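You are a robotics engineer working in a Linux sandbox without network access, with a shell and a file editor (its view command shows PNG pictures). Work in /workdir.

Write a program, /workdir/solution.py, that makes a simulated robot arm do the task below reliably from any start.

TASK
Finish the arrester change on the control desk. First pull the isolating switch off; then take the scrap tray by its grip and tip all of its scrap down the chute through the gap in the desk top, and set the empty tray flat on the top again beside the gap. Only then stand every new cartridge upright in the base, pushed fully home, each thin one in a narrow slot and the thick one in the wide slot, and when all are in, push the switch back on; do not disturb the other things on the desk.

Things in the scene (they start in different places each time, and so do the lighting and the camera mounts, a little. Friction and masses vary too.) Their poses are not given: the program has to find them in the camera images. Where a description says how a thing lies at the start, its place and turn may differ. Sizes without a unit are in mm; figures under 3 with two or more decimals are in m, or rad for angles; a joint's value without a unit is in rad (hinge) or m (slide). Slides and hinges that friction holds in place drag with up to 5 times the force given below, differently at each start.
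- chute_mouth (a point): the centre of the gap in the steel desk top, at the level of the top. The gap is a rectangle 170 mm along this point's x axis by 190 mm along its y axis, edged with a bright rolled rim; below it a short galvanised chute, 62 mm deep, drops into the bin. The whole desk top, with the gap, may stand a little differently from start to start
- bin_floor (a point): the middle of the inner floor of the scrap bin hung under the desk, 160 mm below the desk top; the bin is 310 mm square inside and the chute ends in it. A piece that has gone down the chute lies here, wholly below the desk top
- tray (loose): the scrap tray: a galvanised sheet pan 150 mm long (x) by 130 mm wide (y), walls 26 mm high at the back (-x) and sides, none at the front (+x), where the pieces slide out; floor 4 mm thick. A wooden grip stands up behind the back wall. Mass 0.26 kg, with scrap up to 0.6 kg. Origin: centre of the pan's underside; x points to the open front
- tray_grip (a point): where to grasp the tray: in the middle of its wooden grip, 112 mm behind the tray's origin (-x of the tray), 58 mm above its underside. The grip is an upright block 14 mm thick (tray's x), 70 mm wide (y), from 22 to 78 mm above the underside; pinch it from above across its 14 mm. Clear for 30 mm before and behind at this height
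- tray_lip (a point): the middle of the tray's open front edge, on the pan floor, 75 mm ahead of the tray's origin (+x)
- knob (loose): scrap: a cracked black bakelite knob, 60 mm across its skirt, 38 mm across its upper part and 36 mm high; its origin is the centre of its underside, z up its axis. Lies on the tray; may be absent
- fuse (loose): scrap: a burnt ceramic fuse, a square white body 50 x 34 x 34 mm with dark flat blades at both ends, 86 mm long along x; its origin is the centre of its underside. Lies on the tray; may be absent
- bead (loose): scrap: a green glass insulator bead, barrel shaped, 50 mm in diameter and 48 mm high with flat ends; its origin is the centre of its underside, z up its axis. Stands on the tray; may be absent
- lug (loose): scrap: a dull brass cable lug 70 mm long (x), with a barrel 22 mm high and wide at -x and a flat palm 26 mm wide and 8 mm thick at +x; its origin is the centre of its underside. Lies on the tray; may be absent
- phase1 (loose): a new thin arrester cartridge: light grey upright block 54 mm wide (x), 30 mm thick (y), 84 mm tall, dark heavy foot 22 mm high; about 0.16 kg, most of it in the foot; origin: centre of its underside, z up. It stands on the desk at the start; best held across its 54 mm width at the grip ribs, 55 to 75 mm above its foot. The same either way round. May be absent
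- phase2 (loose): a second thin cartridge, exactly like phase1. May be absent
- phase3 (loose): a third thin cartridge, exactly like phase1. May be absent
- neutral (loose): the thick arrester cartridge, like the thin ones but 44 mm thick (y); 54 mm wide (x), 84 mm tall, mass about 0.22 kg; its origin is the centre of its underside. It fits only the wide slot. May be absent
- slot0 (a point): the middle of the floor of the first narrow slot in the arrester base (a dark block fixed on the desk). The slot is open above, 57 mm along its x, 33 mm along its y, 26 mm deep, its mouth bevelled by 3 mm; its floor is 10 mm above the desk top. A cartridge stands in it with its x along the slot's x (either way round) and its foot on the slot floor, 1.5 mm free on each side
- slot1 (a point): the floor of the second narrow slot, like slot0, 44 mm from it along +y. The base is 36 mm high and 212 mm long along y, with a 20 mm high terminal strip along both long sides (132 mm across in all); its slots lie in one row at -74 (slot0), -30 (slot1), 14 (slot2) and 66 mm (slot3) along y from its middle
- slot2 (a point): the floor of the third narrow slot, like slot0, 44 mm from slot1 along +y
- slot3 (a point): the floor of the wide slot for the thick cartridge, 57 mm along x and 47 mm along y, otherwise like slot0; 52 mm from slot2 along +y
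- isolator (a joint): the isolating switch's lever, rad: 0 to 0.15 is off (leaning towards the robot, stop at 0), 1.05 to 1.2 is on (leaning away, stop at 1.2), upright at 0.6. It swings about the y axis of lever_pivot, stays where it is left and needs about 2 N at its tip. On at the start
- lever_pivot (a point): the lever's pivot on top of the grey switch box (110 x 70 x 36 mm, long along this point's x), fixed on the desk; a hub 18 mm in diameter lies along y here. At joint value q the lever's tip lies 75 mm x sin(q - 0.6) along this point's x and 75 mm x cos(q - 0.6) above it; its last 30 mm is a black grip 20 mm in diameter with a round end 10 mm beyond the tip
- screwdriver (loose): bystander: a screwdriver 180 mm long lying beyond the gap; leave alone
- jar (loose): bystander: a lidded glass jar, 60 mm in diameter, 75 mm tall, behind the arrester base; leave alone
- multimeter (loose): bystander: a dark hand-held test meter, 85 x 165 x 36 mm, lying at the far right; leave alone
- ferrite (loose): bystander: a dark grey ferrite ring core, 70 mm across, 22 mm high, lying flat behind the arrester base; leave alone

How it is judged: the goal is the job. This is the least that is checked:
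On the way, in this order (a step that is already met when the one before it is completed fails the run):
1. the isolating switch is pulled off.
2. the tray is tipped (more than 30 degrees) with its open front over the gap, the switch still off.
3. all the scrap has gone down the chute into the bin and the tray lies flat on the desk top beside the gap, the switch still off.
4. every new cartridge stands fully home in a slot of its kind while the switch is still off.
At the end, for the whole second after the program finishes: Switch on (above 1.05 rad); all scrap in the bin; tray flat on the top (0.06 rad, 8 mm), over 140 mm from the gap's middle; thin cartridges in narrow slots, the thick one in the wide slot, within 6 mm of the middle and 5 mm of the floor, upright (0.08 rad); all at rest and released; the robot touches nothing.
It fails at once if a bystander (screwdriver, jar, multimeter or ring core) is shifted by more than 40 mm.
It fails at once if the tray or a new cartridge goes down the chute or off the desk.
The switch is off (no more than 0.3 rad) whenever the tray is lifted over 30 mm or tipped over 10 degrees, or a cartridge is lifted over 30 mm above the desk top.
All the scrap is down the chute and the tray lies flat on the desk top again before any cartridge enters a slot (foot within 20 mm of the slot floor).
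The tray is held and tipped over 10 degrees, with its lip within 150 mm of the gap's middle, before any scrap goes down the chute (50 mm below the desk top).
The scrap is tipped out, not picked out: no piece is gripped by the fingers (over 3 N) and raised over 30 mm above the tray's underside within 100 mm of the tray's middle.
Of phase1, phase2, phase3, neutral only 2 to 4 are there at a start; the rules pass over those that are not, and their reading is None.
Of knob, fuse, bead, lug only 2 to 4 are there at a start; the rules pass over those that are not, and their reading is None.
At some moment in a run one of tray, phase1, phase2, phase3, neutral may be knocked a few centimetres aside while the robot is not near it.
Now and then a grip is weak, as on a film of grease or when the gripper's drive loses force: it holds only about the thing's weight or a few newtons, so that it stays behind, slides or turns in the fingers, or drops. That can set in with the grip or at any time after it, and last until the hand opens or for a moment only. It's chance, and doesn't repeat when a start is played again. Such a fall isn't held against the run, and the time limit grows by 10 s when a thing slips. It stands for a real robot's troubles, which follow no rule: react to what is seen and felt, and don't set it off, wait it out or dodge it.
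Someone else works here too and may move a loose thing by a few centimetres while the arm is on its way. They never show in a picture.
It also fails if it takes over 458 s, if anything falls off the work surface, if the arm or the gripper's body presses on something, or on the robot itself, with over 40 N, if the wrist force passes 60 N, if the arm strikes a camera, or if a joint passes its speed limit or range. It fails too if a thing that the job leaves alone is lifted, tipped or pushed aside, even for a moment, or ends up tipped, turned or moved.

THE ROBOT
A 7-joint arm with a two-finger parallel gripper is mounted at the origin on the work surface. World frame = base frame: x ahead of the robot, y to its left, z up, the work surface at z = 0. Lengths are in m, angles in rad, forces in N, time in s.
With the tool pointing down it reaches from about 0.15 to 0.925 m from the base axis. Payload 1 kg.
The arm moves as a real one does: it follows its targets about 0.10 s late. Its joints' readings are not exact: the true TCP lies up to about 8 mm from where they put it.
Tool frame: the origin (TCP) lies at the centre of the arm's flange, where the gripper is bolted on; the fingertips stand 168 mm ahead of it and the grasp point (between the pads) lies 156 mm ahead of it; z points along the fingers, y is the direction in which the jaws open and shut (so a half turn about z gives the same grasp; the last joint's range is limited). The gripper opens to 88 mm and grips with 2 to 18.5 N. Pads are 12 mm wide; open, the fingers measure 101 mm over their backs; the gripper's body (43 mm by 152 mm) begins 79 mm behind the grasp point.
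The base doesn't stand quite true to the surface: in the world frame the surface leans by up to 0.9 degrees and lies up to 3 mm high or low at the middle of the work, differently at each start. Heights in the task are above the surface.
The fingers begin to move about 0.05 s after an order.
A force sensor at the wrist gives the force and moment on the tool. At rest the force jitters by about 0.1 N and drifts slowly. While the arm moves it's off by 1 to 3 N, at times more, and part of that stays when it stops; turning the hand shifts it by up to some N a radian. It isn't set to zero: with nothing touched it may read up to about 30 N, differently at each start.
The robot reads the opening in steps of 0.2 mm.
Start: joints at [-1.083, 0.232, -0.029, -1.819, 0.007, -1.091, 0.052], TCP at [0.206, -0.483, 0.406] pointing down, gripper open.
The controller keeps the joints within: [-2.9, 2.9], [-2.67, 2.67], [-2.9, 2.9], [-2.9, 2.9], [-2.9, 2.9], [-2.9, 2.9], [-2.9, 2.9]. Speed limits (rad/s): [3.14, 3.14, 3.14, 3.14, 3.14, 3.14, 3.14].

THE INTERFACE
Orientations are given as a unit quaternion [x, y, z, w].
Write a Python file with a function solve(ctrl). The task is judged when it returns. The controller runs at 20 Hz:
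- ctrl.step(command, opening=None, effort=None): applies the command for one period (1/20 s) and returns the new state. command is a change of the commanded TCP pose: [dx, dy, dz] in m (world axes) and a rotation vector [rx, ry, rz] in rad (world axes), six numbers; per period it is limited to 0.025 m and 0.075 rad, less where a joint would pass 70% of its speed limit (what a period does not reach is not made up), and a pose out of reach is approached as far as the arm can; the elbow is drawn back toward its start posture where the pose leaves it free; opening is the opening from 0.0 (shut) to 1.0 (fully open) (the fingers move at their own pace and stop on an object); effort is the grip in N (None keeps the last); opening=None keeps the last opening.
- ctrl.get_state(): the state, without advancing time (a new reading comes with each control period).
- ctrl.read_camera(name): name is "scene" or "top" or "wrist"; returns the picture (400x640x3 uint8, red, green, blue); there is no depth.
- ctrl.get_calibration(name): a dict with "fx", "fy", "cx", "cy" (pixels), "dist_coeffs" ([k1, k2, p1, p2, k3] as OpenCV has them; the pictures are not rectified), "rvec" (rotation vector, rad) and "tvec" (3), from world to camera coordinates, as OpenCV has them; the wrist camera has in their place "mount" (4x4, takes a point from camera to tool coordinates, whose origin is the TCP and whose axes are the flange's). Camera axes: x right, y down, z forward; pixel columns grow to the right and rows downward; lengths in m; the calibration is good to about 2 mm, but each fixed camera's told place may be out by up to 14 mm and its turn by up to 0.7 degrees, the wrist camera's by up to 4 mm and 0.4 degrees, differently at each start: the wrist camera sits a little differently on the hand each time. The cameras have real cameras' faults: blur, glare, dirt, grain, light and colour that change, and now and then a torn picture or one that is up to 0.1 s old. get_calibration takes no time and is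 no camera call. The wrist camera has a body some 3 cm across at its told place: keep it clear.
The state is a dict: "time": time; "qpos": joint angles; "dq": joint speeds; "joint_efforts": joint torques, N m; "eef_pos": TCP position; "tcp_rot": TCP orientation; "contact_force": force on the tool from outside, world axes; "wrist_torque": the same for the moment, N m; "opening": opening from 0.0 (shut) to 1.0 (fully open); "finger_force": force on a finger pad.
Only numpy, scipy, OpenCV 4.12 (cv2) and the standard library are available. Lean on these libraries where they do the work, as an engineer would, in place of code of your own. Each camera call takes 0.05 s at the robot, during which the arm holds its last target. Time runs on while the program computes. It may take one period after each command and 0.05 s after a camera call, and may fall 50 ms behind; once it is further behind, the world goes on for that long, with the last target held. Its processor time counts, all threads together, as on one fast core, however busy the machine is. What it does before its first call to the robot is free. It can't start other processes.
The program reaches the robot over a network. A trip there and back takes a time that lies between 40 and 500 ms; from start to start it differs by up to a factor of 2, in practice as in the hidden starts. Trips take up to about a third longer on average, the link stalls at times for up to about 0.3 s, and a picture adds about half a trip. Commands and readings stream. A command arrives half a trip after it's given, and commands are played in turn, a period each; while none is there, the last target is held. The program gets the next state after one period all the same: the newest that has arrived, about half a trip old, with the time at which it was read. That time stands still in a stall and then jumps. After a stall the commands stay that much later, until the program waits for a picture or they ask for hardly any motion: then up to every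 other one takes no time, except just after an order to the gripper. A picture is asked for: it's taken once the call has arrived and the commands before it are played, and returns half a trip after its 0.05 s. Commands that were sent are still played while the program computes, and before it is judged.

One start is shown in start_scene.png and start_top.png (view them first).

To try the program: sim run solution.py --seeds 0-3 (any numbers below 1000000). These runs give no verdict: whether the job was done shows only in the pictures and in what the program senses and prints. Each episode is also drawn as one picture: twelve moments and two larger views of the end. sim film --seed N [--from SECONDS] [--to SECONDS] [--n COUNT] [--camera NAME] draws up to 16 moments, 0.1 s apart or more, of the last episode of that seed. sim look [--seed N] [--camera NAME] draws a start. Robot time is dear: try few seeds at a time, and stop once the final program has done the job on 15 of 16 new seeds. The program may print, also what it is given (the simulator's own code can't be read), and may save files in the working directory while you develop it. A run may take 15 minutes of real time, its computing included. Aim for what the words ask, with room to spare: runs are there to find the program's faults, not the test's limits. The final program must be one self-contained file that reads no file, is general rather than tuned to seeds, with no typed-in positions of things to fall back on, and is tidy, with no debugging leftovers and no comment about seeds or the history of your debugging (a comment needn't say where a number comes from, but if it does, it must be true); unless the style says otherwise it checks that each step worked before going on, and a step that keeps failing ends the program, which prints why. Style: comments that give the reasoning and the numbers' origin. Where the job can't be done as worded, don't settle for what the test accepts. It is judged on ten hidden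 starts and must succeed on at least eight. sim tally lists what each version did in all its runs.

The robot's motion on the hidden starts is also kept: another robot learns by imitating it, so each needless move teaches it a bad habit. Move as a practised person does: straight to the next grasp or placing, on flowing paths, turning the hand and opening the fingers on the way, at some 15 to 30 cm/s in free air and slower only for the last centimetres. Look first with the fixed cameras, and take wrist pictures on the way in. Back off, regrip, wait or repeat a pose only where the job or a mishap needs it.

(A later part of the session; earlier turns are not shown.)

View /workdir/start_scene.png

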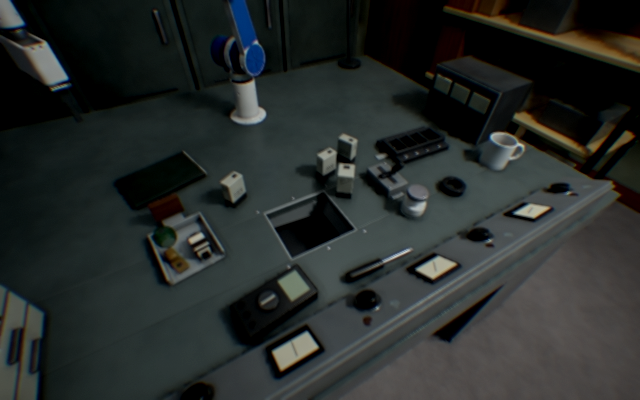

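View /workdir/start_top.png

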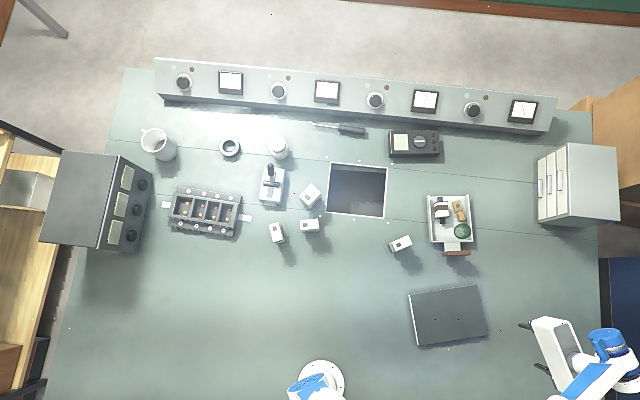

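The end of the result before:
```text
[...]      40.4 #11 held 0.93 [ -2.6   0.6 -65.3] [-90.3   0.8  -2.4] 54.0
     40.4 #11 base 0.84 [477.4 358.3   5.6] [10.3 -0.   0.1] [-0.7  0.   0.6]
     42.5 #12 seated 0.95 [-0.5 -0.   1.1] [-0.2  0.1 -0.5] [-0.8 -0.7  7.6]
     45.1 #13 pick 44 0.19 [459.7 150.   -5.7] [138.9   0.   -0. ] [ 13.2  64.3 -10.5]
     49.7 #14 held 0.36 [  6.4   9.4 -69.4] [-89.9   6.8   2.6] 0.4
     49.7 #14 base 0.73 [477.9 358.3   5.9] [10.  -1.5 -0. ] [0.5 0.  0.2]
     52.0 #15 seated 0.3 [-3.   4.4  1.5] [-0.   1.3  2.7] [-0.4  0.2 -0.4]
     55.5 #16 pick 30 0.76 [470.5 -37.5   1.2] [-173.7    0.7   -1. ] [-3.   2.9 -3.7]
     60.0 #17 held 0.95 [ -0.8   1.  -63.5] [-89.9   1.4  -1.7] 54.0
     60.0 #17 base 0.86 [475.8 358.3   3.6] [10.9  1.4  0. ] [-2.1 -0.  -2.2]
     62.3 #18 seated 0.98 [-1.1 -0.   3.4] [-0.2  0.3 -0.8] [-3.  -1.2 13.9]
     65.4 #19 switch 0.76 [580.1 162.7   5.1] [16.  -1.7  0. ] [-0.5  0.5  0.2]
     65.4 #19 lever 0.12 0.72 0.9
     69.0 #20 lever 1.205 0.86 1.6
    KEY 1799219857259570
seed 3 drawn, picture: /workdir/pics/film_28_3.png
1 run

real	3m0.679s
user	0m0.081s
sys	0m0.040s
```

```bash
cd /workdir; cat > dev/show.py <<'E'
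import sys; sys.path.insert(0,'/workdir/dev')
from util import *
r=pickle.load(open(f'/workdir/data/r{sys.argv[1]}.pkl','rb'))
idx=[int(a) for a in sys.argv[2:]] or range(len(r['pics']))
ims=[]
for i in idx:
    n,im,st,k=r['pics'][i]; im=im.copy(); cv2.putText(im,f'#{i} {st["time"]:.1f}',(5,25),0,0.8,(255,0,0),2); ims.append(im)
if len(sys.argv)==2: ims.append(r['end']['top'])
t=tile(ims,4 if len(ims)>9 else 3 if len(ims)>4 else 2)
if t.shape[1]>2000: t=cv2.resize(t,None,fx=0.75,fy=0.75,interpolation=cv2.INTER_AREA)
save('a',t)
E
cat > dev/plot.py <<'E'
import sys; sys.path.insert(0,'/workdir/dev')
from util import *
from scipy.spatial.transform import Rotation as Ro
np.set_printoptions(precision=1,suppress=True,linewidth=200)
r=pickle.load(open(f'/workdir/data/r{sys.argv[1]}.pkl','rb')); a,b=float(sys.argv[2]),float(sys.argv[3]); k=int(sys.argv[4]) if len(sys.argv)>4 else 2
f0=r['steps'][0][3]['contact_force']; m0=r['steps'][0][3]['wrist_torque']
for i,(c,o,e,s) in enumerate(r['steps']):
    if a<=s['time']<=b and (i%k==0 or o is not None):
        R=Ro.from_quat(s['tcp_rot']); g=s['eef_pos']+R.apply([0,0,.156])
        print(f"{s['time']:.2f}",g*1e3,(R*Ro.from_euler('x',np.pi)).as_euler('ZYX',degrees=True),'F',s['contact_force']-f0,'M',(s['wrist_torque']-m0)*100,f"op {s['opening']*88:.1f} ff {s['finger_force']:.1f}",'' if o is None else f'ORDER {o:.2f}')
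E
python3 dev/show.py 3; python3 dev/plot.py 3 6.5 9.5; echo; python3 dev/plot.py 3 13.5 24.5 4; echo;  python3 dev/plot.py 3 32.5 35
```

View /workdir/pics/a.png

View /workdir/pics/film_28_3.png

```text
6.54 [621.6 173.1 139.8] [16.5 -0.3 -0. ] F [-0.7  0.  -0.3] M [ 0.9 -0.3 -3.7] op 50.1 ff 0.0 
6.59 [621.4 173.5 134.2] [16.3 -0.2  0. ] F [-0.1  0.2  0.9] M [ 1.4 -0.1 -2.5] op 50.1 ff 0.0 ORDER 0.00
6.62 [621.  173.6 130.1] [16.2 -0.2  0. ] F [-0.1  1.   0.2] M [ 1.1 -0.7 -2.7] op 50.1 ff 0.0 
6.72 [620.2 173.6 120.5] [16.1 -0.   0. ] F [-0.   0.4 -0.5] M [ 1.5 -0.5 -3.2] op 50.1 ff 0.0 
6.83 [620.1 173.5 112.9] [16. -0.  0.] F [-1.   0.1 -0.6] M [ 1.1  0.7 -3.2] op 50.1 ff 0.0 
6.93 [620.  173.4 109.5] [16. -0. -0.] F [-0.3  0.  -0.3] M [ 0.1  0.4 -2.6] op 50.1 ff 0.0 
7.03 [619.7 173.3 108.8] [16. -0. -0.] F [-0.6 -0.3 -0.3] M [ 1.   0.2 -2.8] op 50.1 ff 0.0 
7.14 [619.2 173.1 108.6] [16.  0. -0.] F [-0.7 -0.2 -0.3] M [ 0.1  0.5 -3.6] op 37.1 ff 0.0 
7.24 [619.1 174.5 108.8] [16.  -0.   0.1] F [-2.5  6.3 -0.2] M [75.7 34.8 -7.2] op 19.3 ff 11.5 
7.32 [619.1 174.5 108.8] [16.1 -0.   0.1] F [-1.7  0.9 -0.1] M [21.7 17.6 -4.7] op 19.3 ff 18.5 
7.42 [619.1 174.5 108.9] [16.1 -0.   0.1] F [-1.5  1.4 -1.1] M [28.2 16.1 -5.8] op 19.3 ff 18.5 
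7.53 [618.9 174.4 109. ] [16.1 -0.1  0.1] F [ 1.2  2.  -4.1] M [ 41.1 -21.   -4.7] op 19.3 ff 18.5 
7.60 [617.1 173.9 110.2] [16.1 -0.1  0.1] F [ 1.3  2.4 -3.4] M [ 51.8 -34.2  -5.8] op 19.3 ff 18.5 
7.70 [611.9 172.4 113.1] [16.1 -0.2  0.1] F [ 1.8  2.7 -4.3] M [ 59.1 -48.1  -4.9] op 19.3 ff 18.5 
7.80 [604.2 170.1 116.5] [16.1 -0.1  0.1] F [ 1.4  2.1 -4.4] M [ 65.7 -46.1  -3.6] op 19.3 ff 18.5 
7.91 [594.7 167.3 119.3] [16.1 -0.1  0.1] F [ 1.3  3.7 -5.1] M [ 72.6 -48.5  -3.7] op 19.3 ff 18.5 
8.01 [586.  164.8 120.6] [16.1 -0.1  0.1] F [ 2.2  4.1 -5.9] M [ 80.7 -54.6  -3.9] op 19.3 ff 18.5 
8.11 [577.6 162.3 120.8] [16.1 -0.2  0. ] F [ 2.9  4.2 -6. ] M [ 86.6 -64.1  -2.9] op 19.3 ff 18.5 
8.19 [570.9 160.3 120.3] [16.1 -0.2  0. ] F [ 3.1  4.1 -7.2] M [ 87.6 -74.5  -3.8] op 19.3 ff 18.5 
8.29 [563.1 158.1 118.9] [16.1 -0.3  0. ] F [ 3.7  5.2 -6.4] M [ 92.1 -89.5  -3.7] op 19.3 ff 18.5 
8.43 [553.7 155.4 115.9] [16.1 -0.4  0. ] F [ 5.   4.4 -6.5] M [  96.2 -105.6   -2.8] op 19.3 ff 18.5 
8.44 [552.7 155.1 115.5] [16.1 -0.4  0. ] F [ 5.2  5.3 -6.4] M [  96.8 -106.5   -3.2] op 19.3 ff 18.5 ORDER 0.57
8.44 [552.7 155.1 115.5] [16.1 -0.4  0. ] F [ 5.2  5.3 -6.4] M [  96.8 -106.5   -3.2] op 19.3 ff 18.5 
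8.53 [548.  153.7 113.3] [16.1 -0.5  0. ] F [ 5.6  5.  -6.5] M [  97.6 -113.3   -3.6] op 19.3 ff 18.5 
9.36 [538.4 148.2 108.6] [15.9 -0.1 -0.1] F [-0.7 -0.  -0.1] M [-0.6  0.6 -2.2] op 50.1 ff 0.0 

13.56 [ 591.8 -338.3  114.4] [120.4   0.1  -0.1] F [-0.9 -1.  -1.3] M [-1.  -0.7 -4.6] op 50.1 ff 0.0 
13.76 [ 588.2 -336.6   90.6] [120.3  -0.1   0. ] F [-1.1 -1.3  0.7] M [-0.2  0.5 -2.9] op 50.1 ff 0.0 
13.91 [ 588.  -336.4   72.9] [120.3  -0.1   0. ] F [-0.1 -0.7 -0.5] M [-0.7 -1.1 -3.6] op 50.1 ff 0.0 ORDER 0.00
13.93 [ 588.  -336.4   70.1] [120.3  -0.1   0. ] F [-1.  -0.5 -0.2] M [-0.3 -0.2 -3.7] op 50.1 ff 0.0 
14.14 [ 588.  -336.3   54.7] [120.3  -0.1   0. ] F [-1.3 -0.6 -0.1] M [-0.3  1.2 -3.7] op 50.1 ff 0.0 
14.35 [ 587.9 -336.3   50.4] [120.3  -0.1   0. ] F [-0.2 -0.9 -0.4] M [-0.1 -0.3 -3.9] op 50.1 ff 0.0 
14.54 [ 587.3 -336.    50. ] [120.3  -0.1   0. ] F [-0.6 -0.5 -0.4] M [-0.9  0.1 -4.6] op 29.7 ff 0.0 
14.71 [ 587.5 -336.1   50. ] [120.3  -0.2   0. ] F [-1.5 -0.2 -0.7] M [ 17.8 -11.1  -5.4] op 13.9 ff 18.5 
14.93 [ 587.5 -335.9   50.2] [120.3  -0.2   0. ] F [-0.7 -0.8 -4.9] M [ 15.5 -35.9  -4.2] op 13.9 ff 18.5 
15.16 [ 587.1 -335.1   69.7] [120.3  -0.4   0.1] F [ 0.2 -0.3 -4.8] M [ 26.7 -47.9  -4.4] op 14.1 ff 18.5 
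15.33 [ 589.5 -337.    97.5] [119.2   0.1  -0.1] F [-0.3 -0.3 -4.6] M [ 24.3 -34.1  -8.2] op 13.9 ff 18.5 
15.53 [ 588.5 -335.5  107. ] [115.8  -0.2   0. ] F [-0.3 -0.8 -5.6] M [ 29.6 -40.1 -10.9] op 14.1 ff 18.5 
15.74 [ 591.7 -334.9  120. ] [106.9  -0.1   0. ] F [ 0.1 -0.3 -5.9] M [ 20.2 -49.1  -6.8] op 14.1 ff 18.5 
15.91 [ 594.  -333.9  128.5] [99.2 -0.1  0. ] F [-0.3 -0.4 -6.2] M [ 10.3 -52.3  -3.9] op 14.1 ff 18.5 
16.11 [ 596.8 -333.   139. ] [90.  -0.1  0. ] F [-1.1 -0.2 -7.2] M [  0.1 -53.3  -4.2] op 14.1 ff 18.5 
16.35 [ 600.2 -331.9  151.5] [78.8 -0.1  0. ] F [-0.7 -0.7 -6.1] M [ -8.3 -50.4  -4.9] op 14.1 ff 18.5 
16.53 [ 602.8 -331.1  158.8] [70.3 -0.1 -0.1] F [-0.7 -0.5 -6. ] M [-15.8 -48.4  -5.6] op 14.1 ff 18.5 
16.74 [ 605.7 -330.2  161.4] [60.6 -0.1 -0.2] F [-0.5 -0.8 -6. ] M [-24.  -46.3  -4.5] op 14.1 ff 18.5 
16.88 [ 607.5 -329.5  161.2] [54.  -0.1 -0.1] F [-0.6  0.3 -6.3] M [-28.4 -44.3  -4. ] op 14.1 ff 18.5 
17.14 [ 610.9 -328.3  161.2] [42.1 -0.1 -0.1] F [-0.3  0.5 -6.7] M [-35.8 -37.7  -4.2] op 14.1 ff 18.5 
17.34 [ 613.5 -327.4  161.1] [32.8 -0.1 -0.1] F [-0.9 -0.2 -5.9] M [-41.  -31.4  -4.3] op 14.1 ff 18.5 
17.55 [ 616.3 -326.4  160.4] [23.1 -0.1 -0.1] F [-0.9 -0.3 -5.4] M [-46.4 -25.2  -5. ] op 14.1 ff 18.5 
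17.75 [ 620.1 -326.   149.5] [13.9 -0.3 -0.2] F [ 0.5 -0.6 -4.9] M [-48.2 -16.5  -3.4] op 14.1 ff 18.5 
17.96 [ 622.6 -324.9  124.6] [ 4.7 -0.2 -0.4] F [-0.8 -0.2 -5.8] M [-50.8 -10.6  -4.5] op 14.1 ff 18.5 
18.15 [ 623.4 -322.1  114.2] [ 0.4 -0.1 -3.1] F [ 0.3 -1.  -5.8] M [-45.3  -6.8  -4.5] op 14.1 ff 18.5 
18.32 [ 623.5 -316.1  117.2] [-0.   0.  -7.5] F [ 0.3  0.5 -4.8] M [-31.2  -4.2  -3.3] op 14.1 ff 18.5 
18.52 [ 623.8 -308.4  123.1] [ -0.   -0.  -12.7] F [ 0.6 -0.6 -5.1] M [-22.   -3.1  -1.8] op 14.1 ff 18.5 
18.72 [ 623.6 -299.2  132.4] [ -0.1   0.  -18.2] F [-0.6 -0.4 -6.3] M [-20.7  -1.7  -0.7] op 14.1 ff 18.5 
18.90 [ 624.  -289.7  146.2] [ -0.1  -0.1 -23.2] F [ 0.3 -0.4 -4.2] M [-6.5  0.2  0.1] op 13.9 ff 18.5 
19.11 [ 625.  -276.9  162.9] [ -0.   -0.3 -28.9] F [-0.5  0.  -2.7] M [22.5 -1.4 -0.3] op 13.9 ff 18.5 
19.36 [ 625.5 -259.9  178.8] [  0.   -0.4 -35.6] F [-0.6 -1.3 -2.5] M [31.2 -0.1 -1.3] op 13.9 ff 18.5 
19.51 [ 625.5 -248.8  187. ] [  0.   -0.4 -39.7] F [ 0.5 -1.  -3.5] M [36.3  0.3 -0.2] op 13.9 ff 18.5 
19.69 [ 625.6 -234.5  196. ] [  0.1  -0.4 -44.7] F [ 0.2  0.3 -2.2] M [43.5  1.4  0.9] op 13.9 ff 18.5 
20.79 [ 623.3 -214.4  204.6] [ -0.   -0.1 -52. ] F [-0.4 -0.2 -3. ] M [52.1  0.2 -0.6] op 13.9 ff 18.5 
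21.02 [ 623.3 -214.4  204.5] [ -0.  -0. -52.] F [-0.6  0.1 -3.1] M [51.1  2.   0.2] op 13.9 ff 18.5 
21.23 [ 623.2 -214.6  204.3] [  0.   -0.  -51.8] F [-0.3  0.5 -2.7] M [53.  -2.1  1.7] op 13.9 ff 18.5 
21.36 [ 621.2 -219.8  205. ] [  0.2   0.1 -50.3] F [-0.5  1.3 -3.3] M [57.2 -0.5  2.4] op 13.9 ff 18.5 
21.60 [ 605.5 -258.   212.9] [ -0.1   0.2 -41.6] F [-1.3  0.4 -1.5] M [39.6 -0.4 -0.1] op 13.9 ff 18.5 
21.83 [ 588.1 -304.5  222.4] [ -0.2   0.2 -30.7] F [-0.5 -0.9 -2.1] M [24.8 -0.4 -0.1] op 13.9 ff 18.5 
22.02 [ 574.5 -342.4  222.1] [ -0.2   0.1 -22. ] F [-0.4 -0.1 -3.1] M [11.9 -1.7 -0.7] op 13.9 ff 18.5 
22.21 [ 562.6 -374.6  205.3] [ -0.2  -0.1 -14.5] F [-0.2 -0.1 -2.7] M [ 0.9 -0.2 -1.8] op 13.9 ff 18.5 
22.43 [ 552.4 -403.   170.1] [-0.2 -0.1 -8. ] F [-0.8 -0.6 -1.7] M [-8.7  0.1 -1.1] op 13.9 ff 18.5 
22.52 [ 548.9 -411.4  152.3] [-0.2 -0.  -5.8] F [ 0.3 -0.6 -1.5] M [-10.9  -0.7  -1.9] op 13.9 ff 18.5 
22.80 [ 541.2 -432.7  101.7] [-0.2  0.  -0.9] F [-0.8 -1.  -2.6] M [-20.1   1.2  -2.1] op 13.9 ff 18.5 
23.03 [ 543.5 -434.5   72.1] [-0.1 -0.2 -0.1] F [ 0.6 -0.1 -2.2] M [-18.1  -3.2  -2.8] op 13.9 ff 18.5 
23.21 [ 543.5 -433.3   58.1] [ 0.  -0.1 -0. ] F [-0.   0.1 -2.2] M [-19.1  -1.5  -2.1] op 13.9 ff 18.5 
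23.28 [ 543.5 -433.4   54.9] [ 0.  -0.1 -0. ] F [ 0.2  0.1 -2.6] M [-18.1  -0.8  -1.7] op 13.9 ff 18.5 ORDER 0.57
24.11 [ 543.  -433.9   49. ] [-0.1 -0.1  0. ] F [-0.5  0.1 -0. ] M [ 0.4 -0.  -1.9] op 49.8 ff 0.0 
24.31 [ 543.  -433.8   49. ] [-0.1 -0.1  0. ] F [-0.5 -0.  -0.2] M [ 0.6  0.6 -2.3] op 50.1 ff 0.0 
24.48 [ 543.  -433.8   49. ] [-0.1 -0.1  0. ] F [-0.4  0.1  0.1] M [ 0.8  0.4 -2.9] op 50.1 ff 0.0 

32.52 [475.8 371.1 135.2] [-79.2  -0.1  -0. ] F [-0.  -0.3 -1.8] M [ 1.5 -2.5 -0.2] op 54.0 ff 18.4 
32.62 [476.  371.4 132.5] [-79.2  -0.2  -0.2] F [ 0.3 -0.8 -1.5] M [ 0.9 -0.9 -0.7] op 54.0 ff 18.4 
32.73 [475.9 372.1 125.4] [-79.4  -0.5  -0.5] F [ 0.8 -0.2 -1.3] M [ 1.3 -0.8 -1.2] op 54.0 ff 18.4 
32.83 [475.7 372.8 116.3] [-79.7  -0.8  -1. ] F [-0.1  0.4 -1.1] M [ 3.7 -1.9 -0.7] op 54.0 ff 18.4 
32.92 [475.9 373.3 108.2] [-79.8  -1.   -1.2] F [ 0.1 -0.6 -1.8] M [ 2.7 -0.5 -0.6] op 54.0 ff 18.4 
33.00 [476.6 373.9 104.1] [-79.8  -1.   -1.2] F [-0.1 -0.4 -1.7] M [ 3.9 -3.3 -0.9] op 54.0 ff 18.4 
33.12 [479.2 375.3 102. ] [-79.9  -0.9  -0.8] F [-4.5 -2.  22.9] M [-30.   42.7  -3.1] op 54.0 ff 18.5 
33.21 [481.7 376.9 101.5] [-79.9  -0.7  -0.3] F [-4.7 -2.8 29.2] M [-47.3  37.9   3.6] op 54.2 ff 18.6 
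33.28 [482.9 377.1 100.4] [-79.9  -0.7  -0.2] F [-6.7 -4.4 35.9] M [-70.5  91.7   4.4] op 54.6 ff 18.8 
33.40 [485.3 378.3  97.3] [-79.9  -0.5   0.2] F [-5.3 -4.2 36.1] M [-59.5  48.1  -1.4] op 54.4 ff 18.8 
34.12 [486.4 379.9  90.6] [-79.9  -0.4   0.4] F [-5.3 -3.  37.9] M [-43.2  44.1  -1.1] op 54.0 ff 18.6 ORDER 0.86
34.17 [486.4 379.9  90.6] [-79.9  -0.4   0.4] F [-5.4 -2.6 38. ] M [-44.4  43.4  -0.9] op 54.0 ff 18.6 
34.30 [486.4 379.9  90.6] [-79.9  -0.4   0.4] F [-5.2 -2.7 38. ] M [-43.8  44.6  -1.5] op 54.0 ff 18.6 
34.38 [486.4 379.9  90.6] [-79.9  -0.4   0.4] F [-5.4 -2.6 38. ] M [-43.4  44.1  -1.5] op 54.0 ff 18.6 
34.48 [486.4 379.9  90.6] [-79.9  -0.4   0.4] F [-5.2 -2.5 37.8] M [-43.7  43.8  -0.3] op 54.0 ff 18.6 
34.56 [486.5 380.   90.2] [-79.9  -0.3   0.4] F [1.4 0.7 8.2] M [ 1.1 -9.7 -0.4] op 54.2 ff 1.8 
34.70 [476.6 373.4  75.7] [-79.9  -1.   -1.1] F [-0.  -0.2 -0.5] M [ 0.   3.4 -1.3] op 72.2 ff 0.1 
34.81 [475.7 373.3  74.5] [-79.8  -1.1  -1.3] F [0.1 0.4 0. ] M [ 2.2 -0.2 -0.8] op 75.6 ff 0.1 ORDER 1.00
34.90 [474.5 372.2  76. ] [-79.8  -1.2  -1.5] F [ 0.5  0.  -0.1] M [ 0.8  1.9 -1.2] op 75.8 ff 0.1 
34.98 [475.1 372.5  78.9] [-79.8  -1.2  -1.4] F [ 0.1 -0.1 -0.1] M [ 1.2  1.5 -1.2] op 76.1 ff 0.1
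```

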